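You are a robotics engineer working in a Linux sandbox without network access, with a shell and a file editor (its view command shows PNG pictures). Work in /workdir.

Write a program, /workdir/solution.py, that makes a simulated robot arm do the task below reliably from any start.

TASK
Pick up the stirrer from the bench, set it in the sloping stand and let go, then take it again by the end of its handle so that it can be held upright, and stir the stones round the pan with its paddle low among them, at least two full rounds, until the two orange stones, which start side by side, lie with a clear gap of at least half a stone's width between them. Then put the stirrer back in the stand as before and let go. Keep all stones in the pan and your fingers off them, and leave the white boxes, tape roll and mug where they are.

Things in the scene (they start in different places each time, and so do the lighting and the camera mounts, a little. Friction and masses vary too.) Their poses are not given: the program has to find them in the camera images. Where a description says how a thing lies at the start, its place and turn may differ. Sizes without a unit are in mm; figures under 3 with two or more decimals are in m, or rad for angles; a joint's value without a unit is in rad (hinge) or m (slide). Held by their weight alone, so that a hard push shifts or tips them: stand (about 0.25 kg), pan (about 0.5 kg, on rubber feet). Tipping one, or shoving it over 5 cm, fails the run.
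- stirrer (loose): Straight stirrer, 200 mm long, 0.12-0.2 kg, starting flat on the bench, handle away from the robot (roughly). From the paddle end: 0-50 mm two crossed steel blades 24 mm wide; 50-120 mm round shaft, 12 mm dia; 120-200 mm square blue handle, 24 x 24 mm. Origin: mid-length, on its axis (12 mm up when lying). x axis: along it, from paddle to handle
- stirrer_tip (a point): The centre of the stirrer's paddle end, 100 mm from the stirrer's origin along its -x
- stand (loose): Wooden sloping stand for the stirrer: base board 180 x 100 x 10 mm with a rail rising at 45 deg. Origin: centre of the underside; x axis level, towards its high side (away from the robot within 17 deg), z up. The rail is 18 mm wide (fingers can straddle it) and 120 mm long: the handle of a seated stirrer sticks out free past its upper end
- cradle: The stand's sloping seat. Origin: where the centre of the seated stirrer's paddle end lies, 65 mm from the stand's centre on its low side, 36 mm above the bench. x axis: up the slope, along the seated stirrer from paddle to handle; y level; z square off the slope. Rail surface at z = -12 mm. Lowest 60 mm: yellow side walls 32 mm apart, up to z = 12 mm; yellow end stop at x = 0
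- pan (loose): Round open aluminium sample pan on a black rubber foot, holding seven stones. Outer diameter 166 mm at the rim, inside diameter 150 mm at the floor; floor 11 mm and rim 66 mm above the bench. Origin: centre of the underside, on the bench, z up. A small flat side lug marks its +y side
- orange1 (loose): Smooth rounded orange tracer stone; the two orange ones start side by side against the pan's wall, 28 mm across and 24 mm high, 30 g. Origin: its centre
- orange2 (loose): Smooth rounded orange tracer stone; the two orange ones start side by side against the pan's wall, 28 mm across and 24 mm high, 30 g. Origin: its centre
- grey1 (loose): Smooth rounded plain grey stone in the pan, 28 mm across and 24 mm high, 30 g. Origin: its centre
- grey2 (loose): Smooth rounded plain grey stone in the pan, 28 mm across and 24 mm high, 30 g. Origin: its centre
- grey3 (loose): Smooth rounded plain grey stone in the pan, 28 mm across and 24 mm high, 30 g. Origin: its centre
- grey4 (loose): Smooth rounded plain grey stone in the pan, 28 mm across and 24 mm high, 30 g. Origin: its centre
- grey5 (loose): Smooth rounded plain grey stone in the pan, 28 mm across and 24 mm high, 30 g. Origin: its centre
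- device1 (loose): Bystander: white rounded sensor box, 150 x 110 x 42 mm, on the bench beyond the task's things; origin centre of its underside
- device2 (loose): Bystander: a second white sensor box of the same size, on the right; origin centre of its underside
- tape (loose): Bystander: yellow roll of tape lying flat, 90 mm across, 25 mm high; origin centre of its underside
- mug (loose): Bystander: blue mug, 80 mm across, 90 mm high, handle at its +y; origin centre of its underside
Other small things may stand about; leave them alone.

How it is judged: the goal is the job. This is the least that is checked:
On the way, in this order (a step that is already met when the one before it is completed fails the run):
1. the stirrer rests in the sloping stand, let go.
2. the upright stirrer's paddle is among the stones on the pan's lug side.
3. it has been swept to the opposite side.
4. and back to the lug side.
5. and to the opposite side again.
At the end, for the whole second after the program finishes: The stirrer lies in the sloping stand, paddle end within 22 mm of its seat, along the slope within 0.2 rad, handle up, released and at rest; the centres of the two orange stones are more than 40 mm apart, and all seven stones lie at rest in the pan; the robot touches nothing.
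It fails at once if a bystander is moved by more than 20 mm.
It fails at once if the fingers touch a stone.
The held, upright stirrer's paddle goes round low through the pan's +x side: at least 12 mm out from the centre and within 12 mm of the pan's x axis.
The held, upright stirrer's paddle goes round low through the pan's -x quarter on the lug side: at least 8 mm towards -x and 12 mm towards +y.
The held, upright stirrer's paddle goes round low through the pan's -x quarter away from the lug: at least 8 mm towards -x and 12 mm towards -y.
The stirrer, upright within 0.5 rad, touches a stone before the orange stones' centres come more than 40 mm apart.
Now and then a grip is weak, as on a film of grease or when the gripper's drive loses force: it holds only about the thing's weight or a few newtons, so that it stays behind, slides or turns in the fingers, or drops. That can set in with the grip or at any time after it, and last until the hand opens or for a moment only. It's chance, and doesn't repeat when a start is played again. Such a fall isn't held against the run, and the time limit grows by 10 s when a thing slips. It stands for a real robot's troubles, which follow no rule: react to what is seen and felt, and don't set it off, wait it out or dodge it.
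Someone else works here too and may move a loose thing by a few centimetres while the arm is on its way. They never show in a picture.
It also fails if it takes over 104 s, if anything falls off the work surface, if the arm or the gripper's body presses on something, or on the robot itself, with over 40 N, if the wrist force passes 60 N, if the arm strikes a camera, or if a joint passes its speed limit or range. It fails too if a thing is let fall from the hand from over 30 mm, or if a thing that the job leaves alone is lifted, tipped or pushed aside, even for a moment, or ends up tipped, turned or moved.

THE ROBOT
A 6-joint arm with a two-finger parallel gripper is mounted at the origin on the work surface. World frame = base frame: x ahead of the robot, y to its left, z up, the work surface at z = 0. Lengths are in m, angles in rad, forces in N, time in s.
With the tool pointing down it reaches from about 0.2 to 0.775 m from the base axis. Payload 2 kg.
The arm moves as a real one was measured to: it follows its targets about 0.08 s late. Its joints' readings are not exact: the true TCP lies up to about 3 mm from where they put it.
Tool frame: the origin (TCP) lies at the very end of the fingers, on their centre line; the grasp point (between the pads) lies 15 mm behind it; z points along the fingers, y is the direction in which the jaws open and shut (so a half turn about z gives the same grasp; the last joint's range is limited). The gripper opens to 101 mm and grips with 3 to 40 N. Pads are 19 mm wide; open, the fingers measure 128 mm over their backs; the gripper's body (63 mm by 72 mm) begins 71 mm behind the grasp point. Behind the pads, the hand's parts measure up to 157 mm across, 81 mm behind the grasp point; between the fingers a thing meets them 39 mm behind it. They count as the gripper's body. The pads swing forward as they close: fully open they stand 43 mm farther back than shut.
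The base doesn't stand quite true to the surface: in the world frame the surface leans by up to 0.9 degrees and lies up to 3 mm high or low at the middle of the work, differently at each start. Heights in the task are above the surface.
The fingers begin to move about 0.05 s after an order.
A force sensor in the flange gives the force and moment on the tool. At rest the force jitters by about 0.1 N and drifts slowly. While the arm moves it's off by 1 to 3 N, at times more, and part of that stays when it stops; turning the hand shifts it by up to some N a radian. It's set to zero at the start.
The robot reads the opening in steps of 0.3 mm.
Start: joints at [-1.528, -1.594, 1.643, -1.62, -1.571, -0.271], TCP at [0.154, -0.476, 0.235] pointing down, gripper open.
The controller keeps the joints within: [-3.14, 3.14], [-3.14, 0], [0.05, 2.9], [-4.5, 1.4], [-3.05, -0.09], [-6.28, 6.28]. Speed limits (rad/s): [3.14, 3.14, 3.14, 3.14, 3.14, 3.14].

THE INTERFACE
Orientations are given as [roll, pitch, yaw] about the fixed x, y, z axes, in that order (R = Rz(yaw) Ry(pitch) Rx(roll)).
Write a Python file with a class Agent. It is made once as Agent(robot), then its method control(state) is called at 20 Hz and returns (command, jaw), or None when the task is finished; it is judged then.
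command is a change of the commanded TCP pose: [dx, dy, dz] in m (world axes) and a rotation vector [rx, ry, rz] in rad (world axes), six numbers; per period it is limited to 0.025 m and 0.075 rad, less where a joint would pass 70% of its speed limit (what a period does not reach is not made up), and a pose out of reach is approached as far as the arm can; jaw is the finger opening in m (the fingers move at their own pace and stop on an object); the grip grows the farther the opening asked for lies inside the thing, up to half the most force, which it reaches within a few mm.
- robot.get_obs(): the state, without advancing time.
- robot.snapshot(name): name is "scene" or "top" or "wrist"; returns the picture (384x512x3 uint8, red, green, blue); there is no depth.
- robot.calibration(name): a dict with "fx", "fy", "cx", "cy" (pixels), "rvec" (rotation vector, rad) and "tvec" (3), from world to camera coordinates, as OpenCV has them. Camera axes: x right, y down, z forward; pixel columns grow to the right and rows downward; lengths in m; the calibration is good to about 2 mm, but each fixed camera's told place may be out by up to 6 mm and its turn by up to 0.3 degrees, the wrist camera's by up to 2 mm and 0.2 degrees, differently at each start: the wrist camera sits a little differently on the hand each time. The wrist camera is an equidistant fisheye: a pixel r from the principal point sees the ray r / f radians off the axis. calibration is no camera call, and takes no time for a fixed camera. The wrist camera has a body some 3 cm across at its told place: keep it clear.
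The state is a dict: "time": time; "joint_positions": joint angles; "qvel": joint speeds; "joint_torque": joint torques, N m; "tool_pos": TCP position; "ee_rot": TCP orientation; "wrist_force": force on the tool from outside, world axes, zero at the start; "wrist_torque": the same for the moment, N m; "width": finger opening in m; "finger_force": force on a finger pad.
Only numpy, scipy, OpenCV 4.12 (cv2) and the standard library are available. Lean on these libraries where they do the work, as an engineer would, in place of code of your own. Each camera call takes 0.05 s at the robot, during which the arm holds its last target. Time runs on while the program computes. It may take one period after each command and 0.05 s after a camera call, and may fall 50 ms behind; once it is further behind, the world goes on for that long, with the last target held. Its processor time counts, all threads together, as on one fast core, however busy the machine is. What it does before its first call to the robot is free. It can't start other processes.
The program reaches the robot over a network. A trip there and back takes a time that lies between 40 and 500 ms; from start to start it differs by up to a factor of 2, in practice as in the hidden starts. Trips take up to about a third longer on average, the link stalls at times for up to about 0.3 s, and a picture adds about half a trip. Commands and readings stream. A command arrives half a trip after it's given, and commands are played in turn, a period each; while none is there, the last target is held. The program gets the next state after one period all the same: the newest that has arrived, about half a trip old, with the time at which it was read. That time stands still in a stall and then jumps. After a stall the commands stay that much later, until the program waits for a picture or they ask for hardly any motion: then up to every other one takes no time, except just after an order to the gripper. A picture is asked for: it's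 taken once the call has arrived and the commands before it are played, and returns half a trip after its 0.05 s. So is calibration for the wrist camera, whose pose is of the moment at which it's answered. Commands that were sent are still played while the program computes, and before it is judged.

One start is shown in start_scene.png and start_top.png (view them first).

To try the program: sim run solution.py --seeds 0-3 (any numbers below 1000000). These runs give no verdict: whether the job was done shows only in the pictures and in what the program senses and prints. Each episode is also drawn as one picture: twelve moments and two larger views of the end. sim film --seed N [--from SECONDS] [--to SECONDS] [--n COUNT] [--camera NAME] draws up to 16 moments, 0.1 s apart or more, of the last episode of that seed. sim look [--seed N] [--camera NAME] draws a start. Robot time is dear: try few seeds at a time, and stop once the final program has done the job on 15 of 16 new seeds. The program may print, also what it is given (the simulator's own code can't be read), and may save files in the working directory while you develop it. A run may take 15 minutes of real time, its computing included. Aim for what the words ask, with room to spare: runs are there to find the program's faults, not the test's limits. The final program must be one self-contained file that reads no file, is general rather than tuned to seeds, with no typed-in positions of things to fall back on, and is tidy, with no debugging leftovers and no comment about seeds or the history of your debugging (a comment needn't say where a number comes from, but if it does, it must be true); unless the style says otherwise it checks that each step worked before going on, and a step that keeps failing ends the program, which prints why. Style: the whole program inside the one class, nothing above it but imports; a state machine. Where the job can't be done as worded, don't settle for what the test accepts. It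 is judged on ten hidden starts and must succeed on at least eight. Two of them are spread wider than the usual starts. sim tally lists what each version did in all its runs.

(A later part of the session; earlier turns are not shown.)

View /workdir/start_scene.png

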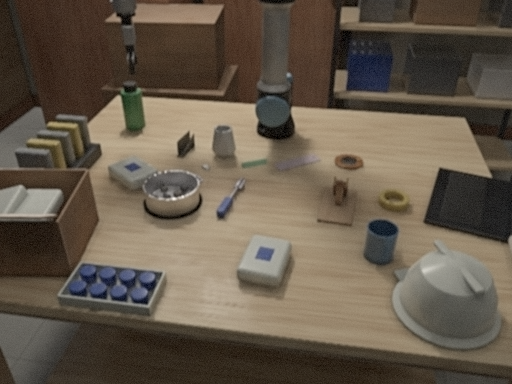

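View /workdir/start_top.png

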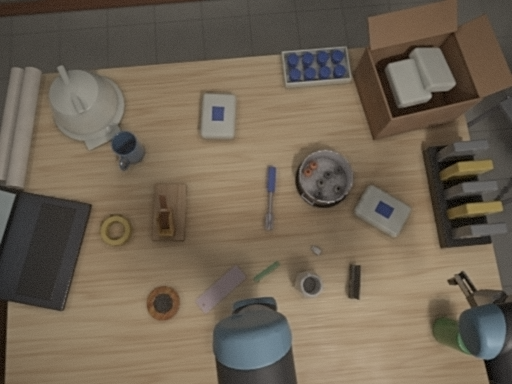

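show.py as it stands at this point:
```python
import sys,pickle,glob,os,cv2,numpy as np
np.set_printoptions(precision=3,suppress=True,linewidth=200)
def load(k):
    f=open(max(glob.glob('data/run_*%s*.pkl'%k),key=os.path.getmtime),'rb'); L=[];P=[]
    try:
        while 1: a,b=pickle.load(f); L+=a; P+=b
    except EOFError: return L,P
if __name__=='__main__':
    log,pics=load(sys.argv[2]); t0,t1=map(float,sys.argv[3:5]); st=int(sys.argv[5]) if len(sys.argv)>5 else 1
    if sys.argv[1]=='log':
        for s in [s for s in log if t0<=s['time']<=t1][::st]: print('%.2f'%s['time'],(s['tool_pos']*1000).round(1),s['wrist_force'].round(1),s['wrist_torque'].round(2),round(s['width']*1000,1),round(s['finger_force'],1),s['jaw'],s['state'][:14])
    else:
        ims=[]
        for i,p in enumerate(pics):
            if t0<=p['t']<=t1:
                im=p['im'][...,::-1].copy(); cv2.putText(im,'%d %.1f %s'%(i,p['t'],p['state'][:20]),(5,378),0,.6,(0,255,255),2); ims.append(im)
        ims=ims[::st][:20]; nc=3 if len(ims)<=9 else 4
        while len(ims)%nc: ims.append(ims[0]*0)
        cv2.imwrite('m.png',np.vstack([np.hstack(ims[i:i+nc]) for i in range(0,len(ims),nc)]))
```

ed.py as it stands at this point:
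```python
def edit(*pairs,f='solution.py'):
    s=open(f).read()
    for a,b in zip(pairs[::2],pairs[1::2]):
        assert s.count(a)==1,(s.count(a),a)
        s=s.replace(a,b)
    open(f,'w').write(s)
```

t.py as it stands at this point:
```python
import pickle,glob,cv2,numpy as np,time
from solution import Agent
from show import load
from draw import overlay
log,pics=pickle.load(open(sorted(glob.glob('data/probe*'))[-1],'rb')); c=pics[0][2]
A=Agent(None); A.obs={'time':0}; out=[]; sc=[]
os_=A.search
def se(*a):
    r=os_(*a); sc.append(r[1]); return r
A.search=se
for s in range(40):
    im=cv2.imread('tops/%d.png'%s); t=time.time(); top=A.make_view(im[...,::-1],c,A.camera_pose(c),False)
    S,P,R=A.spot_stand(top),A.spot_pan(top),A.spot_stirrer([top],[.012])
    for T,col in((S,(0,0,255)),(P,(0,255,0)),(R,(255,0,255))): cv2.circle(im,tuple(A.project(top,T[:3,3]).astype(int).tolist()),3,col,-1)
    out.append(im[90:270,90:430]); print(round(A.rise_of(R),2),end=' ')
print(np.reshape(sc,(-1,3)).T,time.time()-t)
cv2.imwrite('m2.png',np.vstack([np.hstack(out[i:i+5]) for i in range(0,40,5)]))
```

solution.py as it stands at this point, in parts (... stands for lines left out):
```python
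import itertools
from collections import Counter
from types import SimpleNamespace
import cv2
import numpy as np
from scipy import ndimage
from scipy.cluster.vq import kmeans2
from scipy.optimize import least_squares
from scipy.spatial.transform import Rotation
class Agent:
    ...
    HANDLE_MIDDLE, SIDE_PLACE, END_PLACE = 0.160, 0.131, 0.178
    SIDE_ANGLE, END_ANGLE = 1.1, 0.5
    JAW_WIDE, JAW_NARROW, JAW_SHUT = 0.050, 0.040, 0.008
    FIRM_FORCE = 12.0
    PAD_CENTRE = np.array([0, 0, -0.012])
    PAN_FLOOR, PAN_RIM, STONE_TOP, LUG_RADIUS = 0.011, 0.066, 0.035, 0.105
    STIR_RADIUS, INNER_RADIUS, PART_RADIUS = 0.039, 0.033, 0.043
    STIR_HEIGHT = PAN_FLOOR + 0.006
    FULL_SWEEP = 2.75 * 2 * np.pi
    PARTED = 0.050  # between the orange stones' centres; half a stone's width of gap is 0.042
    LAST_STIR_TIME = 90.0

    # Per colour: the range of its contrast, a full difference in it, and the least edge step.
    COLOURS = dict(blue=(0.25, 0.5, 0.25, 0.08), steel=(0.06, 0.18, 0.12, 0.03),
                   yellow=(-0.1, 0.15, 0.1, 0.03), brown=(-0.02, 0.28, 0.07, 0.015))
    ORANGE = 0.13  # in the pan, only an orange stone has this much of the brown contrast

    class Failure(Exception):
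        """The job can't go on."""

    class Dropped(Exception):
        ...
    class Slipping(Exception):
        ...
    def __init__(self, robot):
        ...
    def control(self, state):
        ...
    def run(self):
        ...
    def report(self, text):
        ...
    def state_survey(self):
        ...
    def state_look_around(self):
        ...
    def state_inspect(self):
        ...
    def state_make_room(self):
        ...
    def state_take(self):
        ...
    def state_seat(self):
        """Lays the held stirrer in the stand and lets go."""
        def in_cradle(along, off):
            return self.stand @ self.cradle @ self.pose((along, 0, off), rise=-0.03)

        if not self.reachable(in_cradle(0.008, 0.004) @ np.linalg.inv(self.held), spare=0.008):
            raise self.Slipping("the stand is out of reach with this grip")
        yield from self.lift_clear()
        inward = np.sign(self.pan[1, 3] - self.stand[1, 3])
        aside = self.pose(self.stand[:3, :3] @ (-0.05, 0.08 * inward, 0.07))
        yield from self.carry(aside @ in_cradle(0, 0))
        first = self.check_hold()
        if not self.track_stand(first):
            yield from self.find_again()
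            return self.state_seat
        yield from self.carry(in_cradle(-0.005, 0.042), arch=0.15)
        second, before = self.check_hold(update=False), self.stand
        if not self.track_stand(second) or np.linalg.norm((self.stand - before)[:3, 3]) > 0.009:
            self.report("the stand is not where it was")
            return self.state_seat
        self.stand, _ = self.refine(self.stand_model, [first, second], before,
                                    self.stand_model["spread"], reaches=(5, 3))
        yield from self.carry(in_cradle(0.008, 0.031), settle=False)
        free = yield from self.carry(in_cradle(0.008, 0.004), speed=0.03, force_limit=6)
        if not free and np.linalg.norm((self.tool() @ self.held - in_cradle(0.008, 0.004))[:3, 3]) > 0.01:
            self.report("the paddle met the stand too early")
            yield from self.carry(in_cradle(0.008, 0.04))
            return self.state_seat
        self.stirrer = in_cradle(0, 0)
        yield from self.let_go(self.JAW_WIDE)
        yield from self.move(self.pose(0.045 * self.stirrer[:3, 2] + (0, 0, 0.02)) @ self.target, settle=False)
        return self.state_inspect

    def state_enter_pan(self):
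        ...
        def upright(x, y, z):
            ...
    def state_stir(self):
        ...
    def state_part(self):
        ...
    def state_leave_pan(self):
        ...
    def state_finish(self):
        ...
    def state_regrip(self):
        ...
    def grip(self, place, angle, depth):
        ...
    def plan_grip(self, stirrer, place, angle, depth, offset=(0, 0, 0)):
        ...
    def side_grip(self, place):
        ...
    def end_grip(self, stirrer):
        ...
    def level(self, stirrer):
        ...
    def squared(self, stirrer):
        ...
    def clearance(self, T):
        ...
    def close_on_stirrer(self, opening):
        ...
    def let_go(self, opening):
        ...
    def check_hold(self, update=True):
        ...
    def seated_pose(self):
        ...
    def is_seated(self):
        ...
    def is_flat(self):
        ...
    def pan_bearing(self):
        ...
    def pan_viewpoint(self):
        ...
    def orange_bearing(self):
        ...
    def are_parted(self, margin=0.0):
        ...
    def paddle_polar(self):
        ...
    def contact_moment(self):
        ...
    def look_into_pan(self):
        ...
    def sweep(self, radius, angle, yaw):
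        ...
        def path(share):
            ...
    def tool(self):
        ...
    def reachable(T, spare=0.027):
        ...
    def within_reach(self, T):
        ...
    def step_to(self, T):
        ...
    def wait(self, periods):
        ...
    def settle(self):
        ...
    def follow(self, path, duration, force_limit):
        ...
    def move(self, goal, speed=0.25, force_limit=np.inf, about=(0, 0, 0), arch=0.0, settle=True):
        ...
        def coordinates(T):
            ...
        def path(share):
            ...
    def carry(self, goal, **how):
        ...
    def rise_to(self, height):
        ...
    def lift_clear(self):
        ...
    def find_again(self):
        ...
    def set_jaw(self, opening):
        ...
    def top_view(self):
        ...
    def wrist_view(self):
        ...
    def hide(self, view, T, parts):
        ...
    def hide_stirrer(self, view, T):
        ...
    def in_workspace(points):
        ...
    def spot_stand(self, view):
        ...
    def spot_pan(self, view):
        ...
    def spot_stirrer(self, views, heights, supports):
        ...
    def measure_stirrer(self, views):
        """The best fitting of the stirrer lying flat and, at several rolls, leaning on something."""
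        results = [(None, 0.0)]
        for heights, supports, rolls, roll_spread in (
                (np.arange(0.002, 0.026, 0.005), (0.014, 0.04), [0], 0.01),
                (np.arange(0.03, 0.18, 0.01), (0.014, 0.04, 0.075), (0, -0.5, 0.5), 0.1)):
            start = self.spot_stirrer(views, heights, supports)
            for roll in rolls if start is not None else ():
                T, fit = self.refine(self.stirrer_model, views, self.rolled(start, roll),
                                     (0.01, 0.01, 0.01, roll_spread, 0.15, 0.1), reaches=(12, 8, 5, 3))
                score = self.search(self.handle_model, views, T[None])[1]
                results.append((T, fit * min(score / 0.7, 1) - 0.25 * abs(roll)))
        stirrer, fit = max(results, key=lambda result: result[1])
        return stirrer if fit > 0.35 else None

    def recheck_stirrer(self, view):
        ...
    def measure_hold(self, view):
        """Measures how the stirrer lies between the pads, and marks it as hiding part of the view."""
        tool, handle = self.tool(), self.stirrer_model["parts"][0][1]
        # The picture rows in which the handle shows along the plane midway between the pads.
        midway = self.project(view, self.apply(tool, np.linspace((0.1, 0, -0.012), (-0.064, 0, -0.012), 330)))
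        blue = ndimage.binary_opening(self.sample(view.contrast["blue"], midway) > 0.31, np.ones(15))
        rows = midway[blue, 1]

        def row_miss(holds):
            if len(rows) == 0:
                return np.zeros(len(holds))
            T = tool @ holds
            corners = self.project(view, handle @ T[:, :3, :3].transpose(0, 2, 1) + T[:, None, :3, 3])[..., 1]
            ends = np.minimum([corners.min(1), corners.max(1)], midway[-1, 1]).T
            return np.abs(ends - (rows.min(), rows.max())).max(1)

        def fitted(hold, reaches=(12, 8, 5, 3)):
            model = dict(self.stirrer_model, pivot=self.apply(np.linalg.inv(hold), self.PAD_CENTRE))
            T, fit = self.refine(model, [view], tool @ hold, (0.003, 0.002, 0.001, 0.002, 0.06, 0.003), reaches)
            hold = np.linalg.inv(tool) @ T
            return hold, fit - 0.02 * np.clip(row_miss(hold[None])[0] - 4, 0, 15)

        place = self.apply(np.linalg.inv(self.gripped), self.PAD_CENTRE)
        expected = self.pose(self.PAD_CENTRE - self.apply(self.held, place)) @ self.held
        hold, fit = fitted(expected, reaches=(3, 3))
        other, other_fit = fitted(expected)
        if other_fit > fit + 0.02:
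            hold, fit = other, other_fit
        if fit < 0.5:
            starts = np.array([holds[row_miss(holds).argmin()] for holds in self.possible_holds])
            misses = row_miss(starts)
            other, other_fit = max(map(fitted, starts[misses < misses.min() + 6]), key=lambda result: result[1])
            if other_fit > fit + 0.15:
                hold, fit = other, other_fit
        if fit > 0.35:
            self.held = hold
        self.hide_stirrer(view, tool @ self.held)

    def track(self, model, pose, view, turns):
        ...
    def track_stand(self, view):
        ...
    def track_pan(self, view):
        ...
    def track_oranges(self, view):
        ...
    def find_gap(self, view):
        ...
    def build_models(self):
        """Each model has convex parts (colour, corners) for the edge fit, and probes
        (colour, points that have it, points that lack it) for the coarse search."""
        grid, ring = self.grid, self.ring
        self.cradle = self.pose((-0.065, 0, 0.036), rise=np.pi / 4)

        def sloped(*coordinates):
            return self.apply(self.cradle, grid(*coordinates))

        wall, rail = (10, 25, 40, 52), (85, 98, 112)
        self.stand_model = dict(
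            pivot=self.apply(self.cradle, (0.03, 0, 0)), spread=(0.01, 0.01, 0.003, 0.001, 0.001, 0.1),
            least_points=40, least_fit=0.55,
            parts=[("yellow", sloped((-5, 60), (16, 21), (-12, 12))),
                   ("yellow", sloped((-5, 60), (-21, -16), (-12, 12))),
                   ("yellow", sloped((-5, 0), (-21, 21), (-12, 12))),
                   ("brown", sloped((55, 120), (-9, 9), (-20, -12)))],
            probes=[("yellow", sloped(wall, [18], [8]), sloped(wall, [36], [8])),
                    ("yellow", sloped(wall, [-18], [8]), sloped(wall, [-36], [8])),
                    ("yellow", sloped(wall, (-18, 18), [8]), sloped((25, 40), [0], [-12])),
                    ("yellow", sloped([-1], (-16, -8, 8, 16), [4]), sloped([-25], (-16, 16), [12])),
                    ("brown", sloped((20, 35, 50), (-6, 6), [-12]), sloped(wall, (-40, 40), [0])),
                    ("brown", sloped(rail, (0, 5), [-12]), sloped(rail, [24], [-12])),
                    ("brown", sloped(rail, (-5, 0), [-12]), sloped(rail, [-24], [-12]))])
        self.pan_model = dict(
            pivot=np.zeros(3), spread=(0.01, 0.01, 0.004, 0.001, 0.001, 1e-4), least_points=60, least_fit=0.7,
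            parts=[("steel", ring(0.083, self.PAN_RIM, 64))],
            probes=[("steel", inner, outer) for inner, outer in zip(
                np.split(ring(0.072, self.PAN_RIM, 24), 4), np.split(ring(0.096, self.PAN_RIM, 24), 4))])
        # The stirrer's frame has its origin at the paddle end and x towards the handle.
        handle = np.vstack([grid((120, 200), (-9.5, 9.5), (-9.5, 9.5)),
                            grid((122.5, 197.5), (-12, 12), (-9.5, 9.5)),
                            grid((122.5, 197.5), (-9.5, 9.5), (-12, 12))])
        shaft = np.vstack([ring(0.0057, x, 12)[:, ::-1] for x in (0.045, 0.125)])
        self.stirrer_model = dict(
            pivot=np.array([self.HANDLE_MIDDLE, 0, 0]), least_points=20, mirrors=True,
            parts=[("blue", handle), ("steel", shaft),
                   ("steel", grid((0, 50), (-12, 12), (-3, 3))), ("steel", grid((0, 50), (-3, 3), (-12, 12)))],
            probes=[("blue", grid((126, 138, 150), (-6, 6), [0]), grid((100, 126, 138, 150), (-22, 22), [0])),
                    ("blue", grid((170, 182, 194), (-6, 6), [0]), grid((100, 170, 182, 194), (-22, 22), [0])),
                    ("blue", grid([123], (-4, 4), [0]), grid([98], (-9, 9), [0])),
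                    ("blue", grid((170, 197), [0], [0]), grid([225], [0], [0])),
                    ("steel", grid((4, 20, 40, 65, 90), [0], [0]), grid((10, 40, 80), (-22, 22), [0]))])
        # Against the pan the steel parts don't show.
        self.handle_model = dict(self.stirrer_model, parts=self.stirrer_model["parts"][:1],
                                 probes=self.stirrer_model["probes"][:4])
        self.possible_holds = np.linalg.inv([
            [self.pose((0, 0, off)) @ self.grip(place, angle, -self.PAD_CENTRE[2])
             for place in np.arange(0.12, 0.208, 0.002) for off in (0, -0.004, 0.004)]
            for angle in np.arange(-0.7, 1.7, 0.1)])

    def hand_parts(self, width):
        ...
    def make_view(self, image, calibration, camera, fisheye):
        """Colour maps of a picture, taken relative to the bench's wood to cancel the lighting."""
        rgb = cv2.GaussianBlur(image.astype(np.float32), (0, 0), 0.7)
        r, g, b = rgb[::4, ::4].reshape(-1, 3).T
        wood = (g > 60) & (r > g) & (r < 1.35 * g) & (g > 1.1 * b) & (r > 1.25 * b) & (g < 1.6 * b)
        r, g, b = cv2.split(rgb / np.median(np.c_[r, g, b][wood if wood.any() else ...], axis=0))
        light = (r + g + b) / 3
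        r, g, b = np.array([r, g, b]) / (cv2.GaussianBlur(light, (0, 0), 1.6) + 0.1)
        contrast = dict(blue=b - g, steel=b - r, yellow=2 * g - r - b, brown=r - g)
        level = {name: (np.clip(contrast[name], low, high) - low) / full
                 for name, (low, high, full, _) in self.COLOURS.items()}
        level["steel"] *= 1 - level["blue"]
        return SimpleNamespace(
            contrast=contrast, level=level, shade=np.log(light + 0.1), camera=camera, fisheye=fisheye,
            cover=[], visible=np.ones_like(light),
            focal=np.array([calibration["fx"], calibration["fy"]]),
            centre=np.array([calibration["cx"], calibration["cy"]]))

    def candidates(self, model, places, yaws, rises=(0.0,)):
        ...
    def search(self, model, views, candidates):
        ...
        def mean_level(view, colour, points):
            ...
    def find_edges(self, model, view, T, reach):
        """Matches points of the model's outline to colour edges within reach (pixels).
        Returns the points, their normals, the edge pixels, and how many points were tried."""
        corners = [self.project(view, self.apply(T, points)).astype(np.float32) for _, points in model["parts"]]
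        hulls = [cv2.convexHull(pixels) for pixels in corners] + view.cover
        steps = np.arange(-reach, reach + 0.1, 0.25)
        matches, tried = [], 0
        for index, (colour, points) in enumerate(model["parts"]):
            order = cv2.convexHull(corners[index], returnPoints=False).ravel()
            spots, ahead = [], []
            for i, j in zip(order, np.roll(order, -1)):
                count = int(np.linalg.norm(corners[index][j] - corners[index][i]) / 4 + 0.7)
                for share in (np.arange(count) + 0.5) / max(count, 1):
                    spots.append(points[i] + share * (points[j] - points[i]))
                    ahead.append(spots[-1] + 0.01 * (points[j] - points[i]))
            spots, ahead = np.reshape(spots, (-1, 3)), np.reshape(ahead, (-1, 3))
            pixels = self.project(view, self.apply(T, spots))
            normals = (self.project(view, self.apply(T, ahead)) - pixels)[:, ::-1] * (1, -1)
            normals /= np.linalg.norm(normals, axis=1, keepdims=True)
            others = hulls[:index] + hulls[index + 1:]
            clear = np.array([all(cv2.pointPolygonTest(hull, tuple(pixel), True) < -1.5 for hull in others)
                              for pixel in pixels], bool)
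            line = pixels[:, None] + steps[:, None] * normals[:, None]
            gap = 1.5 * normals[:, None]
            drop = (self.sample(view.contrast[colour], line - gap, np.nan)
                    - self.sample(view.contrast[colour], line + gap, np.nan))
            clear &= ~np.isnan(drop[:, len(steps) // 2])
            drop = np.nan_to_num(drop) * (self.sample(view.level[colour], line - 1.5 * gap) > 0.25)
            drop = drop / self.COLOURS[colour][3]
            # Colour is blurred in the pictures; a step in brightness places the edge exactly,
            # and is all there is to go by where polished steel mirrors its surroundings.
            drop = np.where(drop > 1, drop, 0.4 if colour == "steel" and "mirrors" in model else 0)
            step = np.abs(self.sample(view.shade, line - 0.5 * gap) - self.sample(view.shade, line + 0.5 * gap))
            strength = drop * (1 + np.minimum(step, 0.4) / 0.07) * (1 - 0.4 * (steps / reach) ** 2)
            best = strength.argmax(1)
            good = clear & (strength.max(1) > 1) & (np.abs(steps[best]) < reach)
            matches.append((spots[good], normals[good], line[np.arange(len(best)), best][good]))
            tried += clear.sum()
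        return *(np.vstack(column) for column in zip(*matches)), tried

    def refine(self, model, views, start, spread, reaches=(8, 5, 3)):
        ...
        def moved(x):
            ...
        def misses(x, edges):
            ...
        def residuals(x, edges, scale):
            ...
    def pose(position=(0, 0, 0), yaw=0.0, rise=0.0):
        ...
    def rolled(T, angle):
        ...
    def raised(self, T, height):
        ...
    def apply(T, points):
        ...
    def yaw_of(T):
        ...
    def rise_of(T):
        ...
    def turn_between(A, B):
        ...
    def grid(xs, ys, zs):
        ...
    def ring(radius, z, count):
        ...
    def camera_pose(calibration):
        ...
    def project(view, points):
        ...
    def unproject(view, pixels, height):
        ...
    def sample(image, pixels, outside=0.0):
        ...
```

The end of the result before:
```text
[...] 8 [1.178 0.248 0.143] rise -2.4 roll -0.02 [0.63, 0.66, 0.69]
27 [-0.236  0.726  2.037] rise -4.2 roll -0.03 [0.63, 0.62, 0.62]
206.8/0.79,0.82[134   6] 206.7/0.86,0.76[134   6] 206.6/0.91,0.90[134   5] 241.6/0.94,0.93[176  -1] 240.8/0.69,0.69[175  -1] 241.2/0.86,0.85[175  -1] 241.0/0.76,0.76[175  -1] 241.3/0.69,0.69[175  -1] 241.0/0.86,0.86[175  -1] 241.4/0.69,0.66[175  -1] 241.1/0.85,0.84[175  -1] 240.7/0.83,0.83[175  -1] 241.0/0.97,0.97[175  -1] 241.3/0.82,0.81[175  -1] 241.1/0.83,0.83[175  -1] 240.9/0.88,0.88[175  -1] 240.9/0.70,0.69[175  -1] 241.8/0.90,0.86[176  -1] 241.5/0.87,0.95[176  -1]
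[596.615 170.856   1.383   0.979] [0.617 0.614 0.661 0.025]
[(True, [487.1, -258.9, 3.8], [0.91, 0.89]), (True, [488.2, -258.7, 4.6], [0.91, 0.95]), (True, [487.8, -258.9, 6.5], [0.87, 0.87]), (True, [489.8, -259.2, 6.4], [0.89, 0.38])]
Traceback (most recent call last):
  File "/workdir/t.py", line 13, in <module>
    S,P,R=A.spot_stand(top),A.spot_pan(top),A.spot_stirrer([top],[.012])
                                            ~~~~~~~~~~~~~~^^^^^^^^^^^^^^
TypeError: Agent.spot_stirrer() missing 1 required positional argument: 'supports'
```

```bash
cd /workdir; python3 - <<'E'
from show import *
from solution import Agent
A=Agent(None); O=[]
for k,t in(('9141762659',56.5),('9627100126',38.3),('9627100126',51.1),('9627028179',18.1),('9627028179',19.2),('9141764049',8.8)):
    log,pics=load(k); p=min(pics,key=lambda p:abs(p['t']-t)); v=A.make_view(p['im'],p['cal'],p['cam'],True)
    print((v.contrast['blue'][60:330:8,265]*100).astype(int))
    O.append(np.vstack([p['im'][:330,150:400,::-1],cv2.applyColorMap(np.clip(v.contrast['blue']/.7*255,0,255).astype(np.uint8),cv2.COLORMAP_TURBO)[:330,150:400]]))
cv2.imwrite('m.png',cv2.resize(np.hstack(O),None,fx=1.3,fy=1.3))
E
```

View /workdir/m.png

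```text
[15 16 16 15 15 14 14 12 11  9 31 32 28 26 27 27 28 28 29 30 33 35 35 37 39 57 62 51 13 13 12 12 13 11]
[23 22 20 22 21 20 18 17 13  9 21 31 30 29 30 30 29 30 31 32 34 37 38 38 42 58 63 41 12 12 12 12 11  1]
[21 19 20 20 20 21 18 16 11  8 21 28 27 27 28 27 28 31 33 32 32 32 34 32 34 54 63 39 12 12 11 12 12  0]
[ 0  0  0  0  1  1  0  0  1  0  0  0  0  1  0  1  1  2  2  1  1  1 11  2  0 -2  7  8  9  6  6  5  4 -8]
[ 7  8 15 11  4  0  2  5  5  5 46 70 71 70 71 71 69 69 70 70 69 69 58 20  0  1  0  1  0  0  1  1  0 -2]
[16 16 13 17 17 16 17 16 17 16 16 16 16 15 15 15 15 15 64 66 66 67 66 67 69 71 71 70 71 69 68 68 67 17]
```

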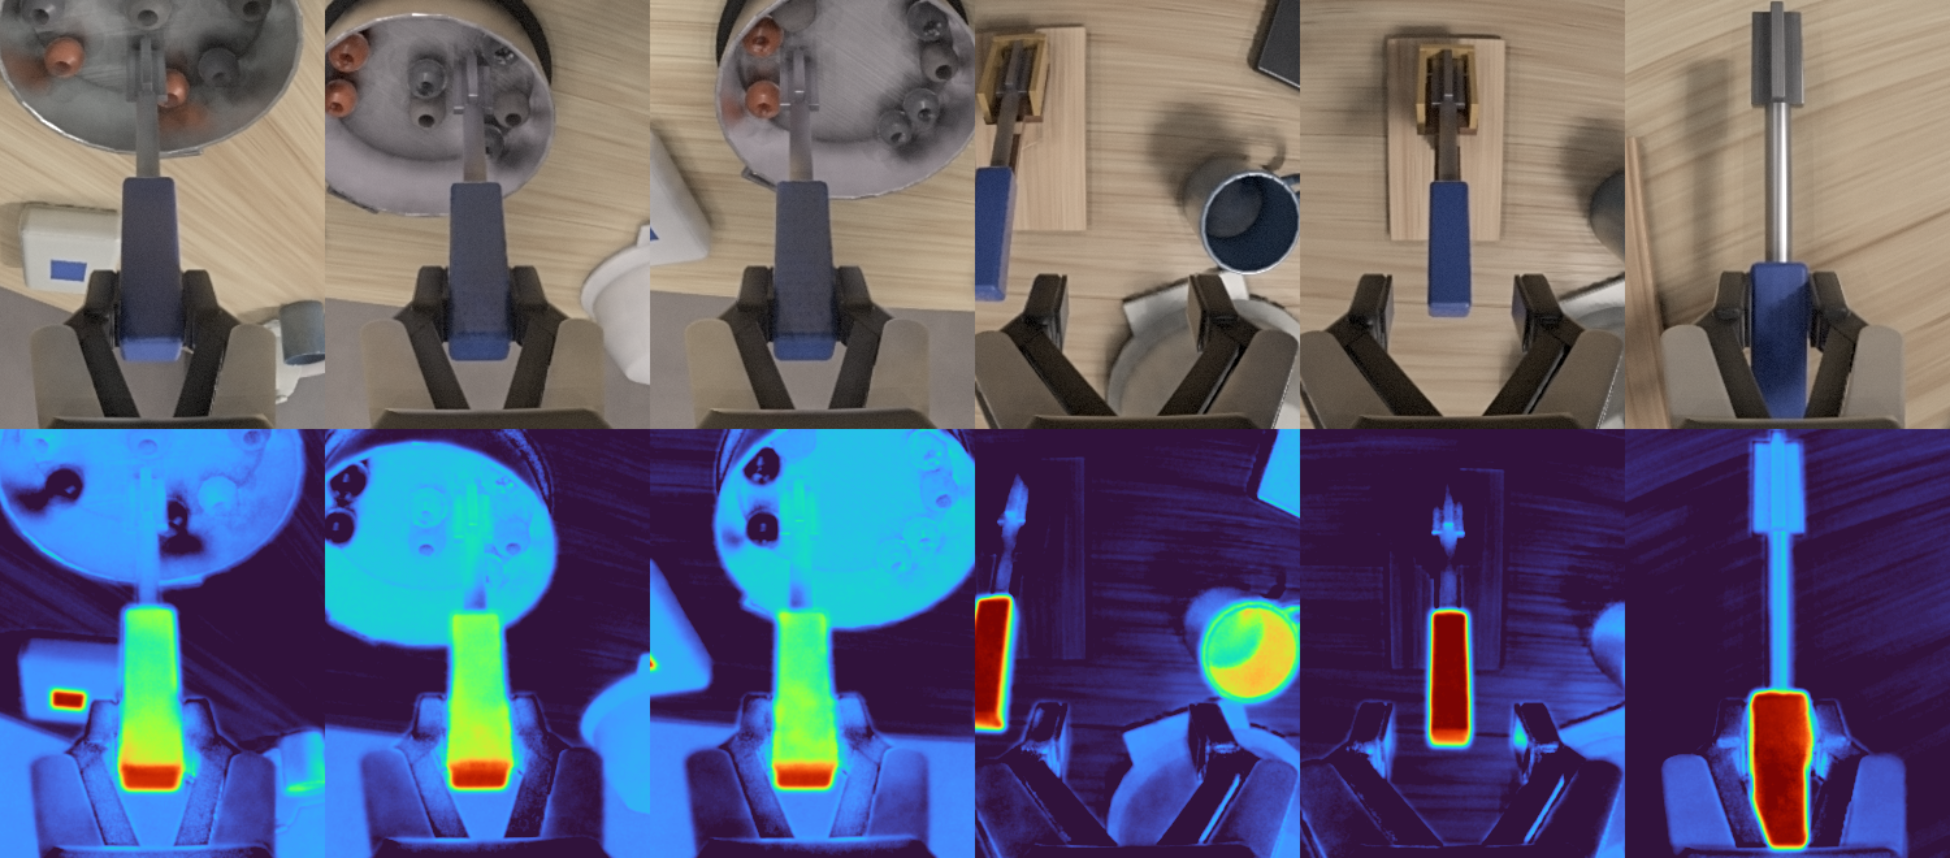

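```bash
cd /workdir; python3 - <<'E'
from ed import edit
s=open('solution.py').read()
def between(a,b): i=s.index(a); return s[i:s.index(b,i)]
edit(between('        midway = self.project','            T = tool @ holds'),'''        across = np.linspace((0.1, 0, -0.012), (-0.064, 0, -0.012), 330)
        midway, at_pads = self.project(view, self.apply(tool, across)), np.abs(across[:, 0]) < 0.012
        blue = self.sample(view.contrast["blue"], midway)
        runs, _ = ndimage.label(blue > max(0.45 * np.median(blue[at_pads]), 0.19))
        rows = midway[runs == runs[(blue * at_pads).argmax()], 1]

        def row_miss(holds):
''',
'blue=(0.25, 0.5, 0.25, 0.08)','blue=(0.2, 0.45, 0.25, 0.04)',
'level["steel"] *= 1 - level["blue"]','level["steel"] *= contrast["blue"] < 0.36',
'line - 1.5 * gap) > 0.25)','line - 1.5 * gap) > 0.1)',
'pivot=self.apply(np.linalg.inv(hold), self.PAD_CENTRE))','pivot=self.apply(np.linalg.inv(hold), self.PAD_CENTRE), least_points=80)',
'''        if fit > 0.35:
            self.held''','''        if fit > 0.25:
            self.held''',
'''        """The best fitting of the stirrer lying flat and, at several rolls, leaning on something."""
''','''        """The stirrer's pose: seated if that fits, else the best of lying flat and of leaning on something."""
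        T, fit = self.refine(dict(self.handle_model, pivot=np.zeros(3)), views, self.seated_pose(),
                             (0.005, 0.001, 0.001, 0.05, 0.03, 0.02), reaches=(12, 8, 5, 3))
        if fit > 0.6 and self.search(self.handle_model, views, T[None])[1] > 0.7:
            return T
''',
'''pivot=np.array([self.HANDLE_MIDDLE, 0, 0]), least_points=20''','''pivot=np.array([self.HANDLE_MIDDLE, 0, 0]), least_points=30''',
"        # Against the pan the steel parts don't show.\n","",
'''        top_dummy''' if 0 else '''self.stirrer = in_cradle(0, 0)''','self.stirrer = self.seated_pose()',
)
E
sed -i 's/\[top\],\[.012\]/[top],[.012],[.012]/' t.py; python3 t.py; python3 ev.py 9141762659 9141764049 9627028179 9627100126 9627207110 | grep -v True
```

```text
0.0 0.0 0.0 0.0 0.0 0.0 0.0 0.0 0.0 0.0 0.0 0.0 0.0 0.0 0.0 0.0 0.0 0.0 0.0 0.0 0.0 0.0 0.0 0.0 0.0 0.0 0.0 0.0 0.0 0.0 0.0 0.0 0.0 0.0 0.0 0.0 0.0 0.0 0.0 0.0 [[1.    1.    0.856 0.922 0.955 1.    0.976 1.    1.    1.    0.965 0.998 1.    0.986 1.    1.    1.    0.964 1.    0.97  1.    0.891 0.995 0.985 0.984 0.886 0.815 0.839 0.971 0.897 1.    0.99
  1.    1.    0.993 0.788 0.893 0.973 0.891 0.994]
 [0.922 0.981 0.882 0.957 0.94  0.914 0.947 0.87  0.901 0.922 0.987 0.965 0.914 0.938 0.885 0.962 0.887 0.956 0.976 0.97  0.935 0.861 0.952 0.97  0.894 0.942 0.96  0.956 0.96  0.921 0.905 0.969
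  0.878 0.996 0.987 0.929 0.981 0.954 0.864 0.898]
 [0.966 0.878 0.852 0.846 0.818 0.937 0.83  0.887 0.951 0.882 0.848 0.903 0.928 0.9   0.924 0.889 0.872 0.883 0.911 0.717 0.97  0.67  0.934 0.886 0.862 0.735 0.783 0.906 0.857 0.891 0.899 0.92
  0.964 0.904 0.794 0.913 0.901 0.929 0.754 0.882]] 0.6517956256866455
2 [442.43   -6.905  12.386] rise -1.1 roll 0.00 [0.84, 0.73, 0.78]
4 [453.417  23.942  10.556] rise 0.5 roll -0.00 [0.59, 0.61, 0.55]
10 [ 1.51  -0.07   3.756] rise -5.4 roll -0.06 [0.94, 0.6, 1.0]
30 [ 1.265 -0.512  3.766] rise -6.1 roll -0.01 [0.95, 0.41, 1.0]
207.2/0.81,0.78[134   6] 206.9/0.80,0.74[134   6] 207.3/0.93,0.92[134   6] 240.9/0.88,0.88[175  -1] 240.4/0.90,0.92[174  -1] 240.3/0.90,0.88[174  -1] 238.1/0.70,0.73[174  -1] 238.1/0.80,0.75[174  -1] 240.0/0.73,0.78[174  -1] 240.0/0.85,0.83[174  -1] 238.3/0.72,0.82[174  -1] 238.7/0.83,0.86[175  -1] 238.3/0.84,0.81[175  -1] 236.4/0.68,0.70[175  -1] 236.6/0.75,0.73[175  -1] 235.9/0.85,0.86[175  -1] 234.5/0.75,0.77[175  -1] 234.7/0.91,0.91[175  -1] 235.0/0.88,0.88[175  -1] 235.0/0.93,0.94[175  -1]
[ 538.538 -185.117   -1.513    0.969] [1.093 1.136 0.846 0.027]
2 [441.205 -62.001   8.384] rise 1.3 roll 0.02 [0.66, 0.68, 0.59]
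8 [ 1.554 -0.174  3.809] rise -4.9 roll 0.01 [0.95, 0.97, 0.68]
30 [ 1.337 -0.07   3.783] rise -5.6 roll 0.01 [0.92, 0.92, 0.63]
206.3/0.41,0.59[134   6] 206.5/0.63,0.75[134   6] 206.3/0.89,0.86[134   6] 239.2/0.86,0.89[175  -1] 238.9/0.98,0.98[174  -1] 238.4/0.85,0.85[174  -1] 238.2/0.75,0.72[175  -1] 237.9/0.83,0.83[174  -1] 238.2/0.79,0.81[174  -1] 238.6/0.75,0.77[174  -1] 239.2/0.78,0.79[174  -1] 239.2/0.83,0.77[174  -1] 239.5/0.72,0.70[174  -1] 239.3/0.82,0.84[175  -1] 238.8/0.81,0.75[174  -1] 238.9/0.75,0.78[174  -1] 238.8/0.74,0.76[175  -1] 239.2/0.76,0.76[174  -1] 239.0/0.79,0.78[174  -1] 239.2/0.97,0.97[174  -1] 239.7/0.93,0.93[175  -1] 239.7/0.98,0.98[175  -1]
[592.054 252.63    2.651   0.954] [0.639 1.137 0.763 0.026]
2 [365.143 108.384   8.155] rise 1.7 roll 0.05 [0.86, 0.69, 0.8]
8 [1.486 0.058 3.996] rise -3.1 roll 0.02 [0.94, 0.94, 0.94]
29 [1.143 0.113 4.039] rise -3.1 roll 0.02 [0.88, 0.88, 0.79]
207.4/0.73,0.59[134   6] 207.6/0.81,0.76[134   6] 207.0/0.84,0.86[134   6] 238.5/0.64,0.83[176  -2] 238.4/0.94,0.95[176  -2] 238.3/0.79,0.79[176  -2] 237.8/0.72,0.69[176  -2] 238.0/0.78,0.81[176  -2] 238.1/0.77,0.77[176  -2] 237.9/0.79,0.79[176  -2] 238.0/0.79,0.79[176  -2] 238.0/0.91,0.91[176  -2] 237.8/0.88,0.88[176  -2] 236.8/0.81,0.79[176  -2] 236.8/0.70,0.70[176  -2] 236.8/0.82,0.82[176  -2] 236.0/0.79,0.79[176  -2] 236.2/0.78,0.76[176  -2] 237.2/0.94,0.97[176  -1] 237.4/0.93,0.93[176  -1] 237.3/0.92,0.89[176  -2]
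[ 554.284 -229.105   -2.78     0.99 ] [0.684 0.43  0.445 0.009]
2 [464.985 -33.127  14.378] rise -1.5 roll -0.01 [0.62, 0.64, 0.58]
8 [0.558 0.216 4.053] rise -3.5 roll -0.00 [0.84, 0.63, 0.73]
29 [ 0.184 -0.088  3.97 ] rise -4.6 roll -0.03 [0.86, 0.38, 0.75]
206.2/0.70,0.71[134   6] 206.0/0.71,0.69[134   6] 206.1/0.81,0.83[134   6] 241.0/0.86,0.84[176  -1] 241.2/0.93,0.94[175  -1] 241.1/0.83,0.82[175  -1] 241.0/0.68,0.66[175  -1] 239.1/0.78,0.80[175  -1] 238.8/0.80,0.82[175  -1] 239.0/0.79,0.76[175  -1] 238.6/0.81,0.81[175  -1] 238.7/0.82,0.83[175  -1] 238.7/0.76,0.69[175  -1] 237.5/0.82,0.80[175  -1] 237.6/0.79,0.79[175  -1] 237.6/0.81,0.81[175  -1] 237.6/0.74,0.75[175  -1] 237.4/0.70,0.73[176  -1] 237.8/0.93,0.93[175  -1] 238.5/0.89,0.89[176  -1] 238.3/0.94,0.93[176  -1]
[640.136 146.2    -0.908   0.968] [0.905 0.935 0.76  0.025]
2 [399.903  41.821  17.747] rise -1.3 roll 0.00 [0.72, 0.65, 0.76]
8 [ 1.193 -0.006  3.902] rise -4.0 roll 0.04 [0.91, 0.95, 0.98]
27 [-0.025  0.142  3.935] rise -5.0 roll 0.04 [0.89, 0.38, 1.0]
206.8/0.79,0.82[134   6] 206.7/0.90,0.79[134   6] 206.6/0.89,0.90[134   5] 241.9/0.94,0.92[176  -1] 240.9/0.70,0.70[175  -1] 241.2/0.86,0.86[175  -1] 241.0/0.76,0.76[175  -1] 241.3/0.69,0.68[175  -1] 241.0/0.86,0.86[175  -1] 241.4/0.69,0.66[175  -1] 241.1/0.84,0.84[175  -1] 240.7/0.83,0.83[175  -1] 241.0/0.98,0.98[175  -1] 241.3/0.83,0.81[175  -1] 241.1/0.83,0.83[175  -1] 240.9/0.88,0.88[175  -1] 240.9/0.71,0.69[175  -1] 241.8/0.88,0.87[176  -1] 241.5/0.86,0.95[176  -1]
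[596.615 170.856   1.383   0.979] [0.618 0.614 0.662 0.025]
```

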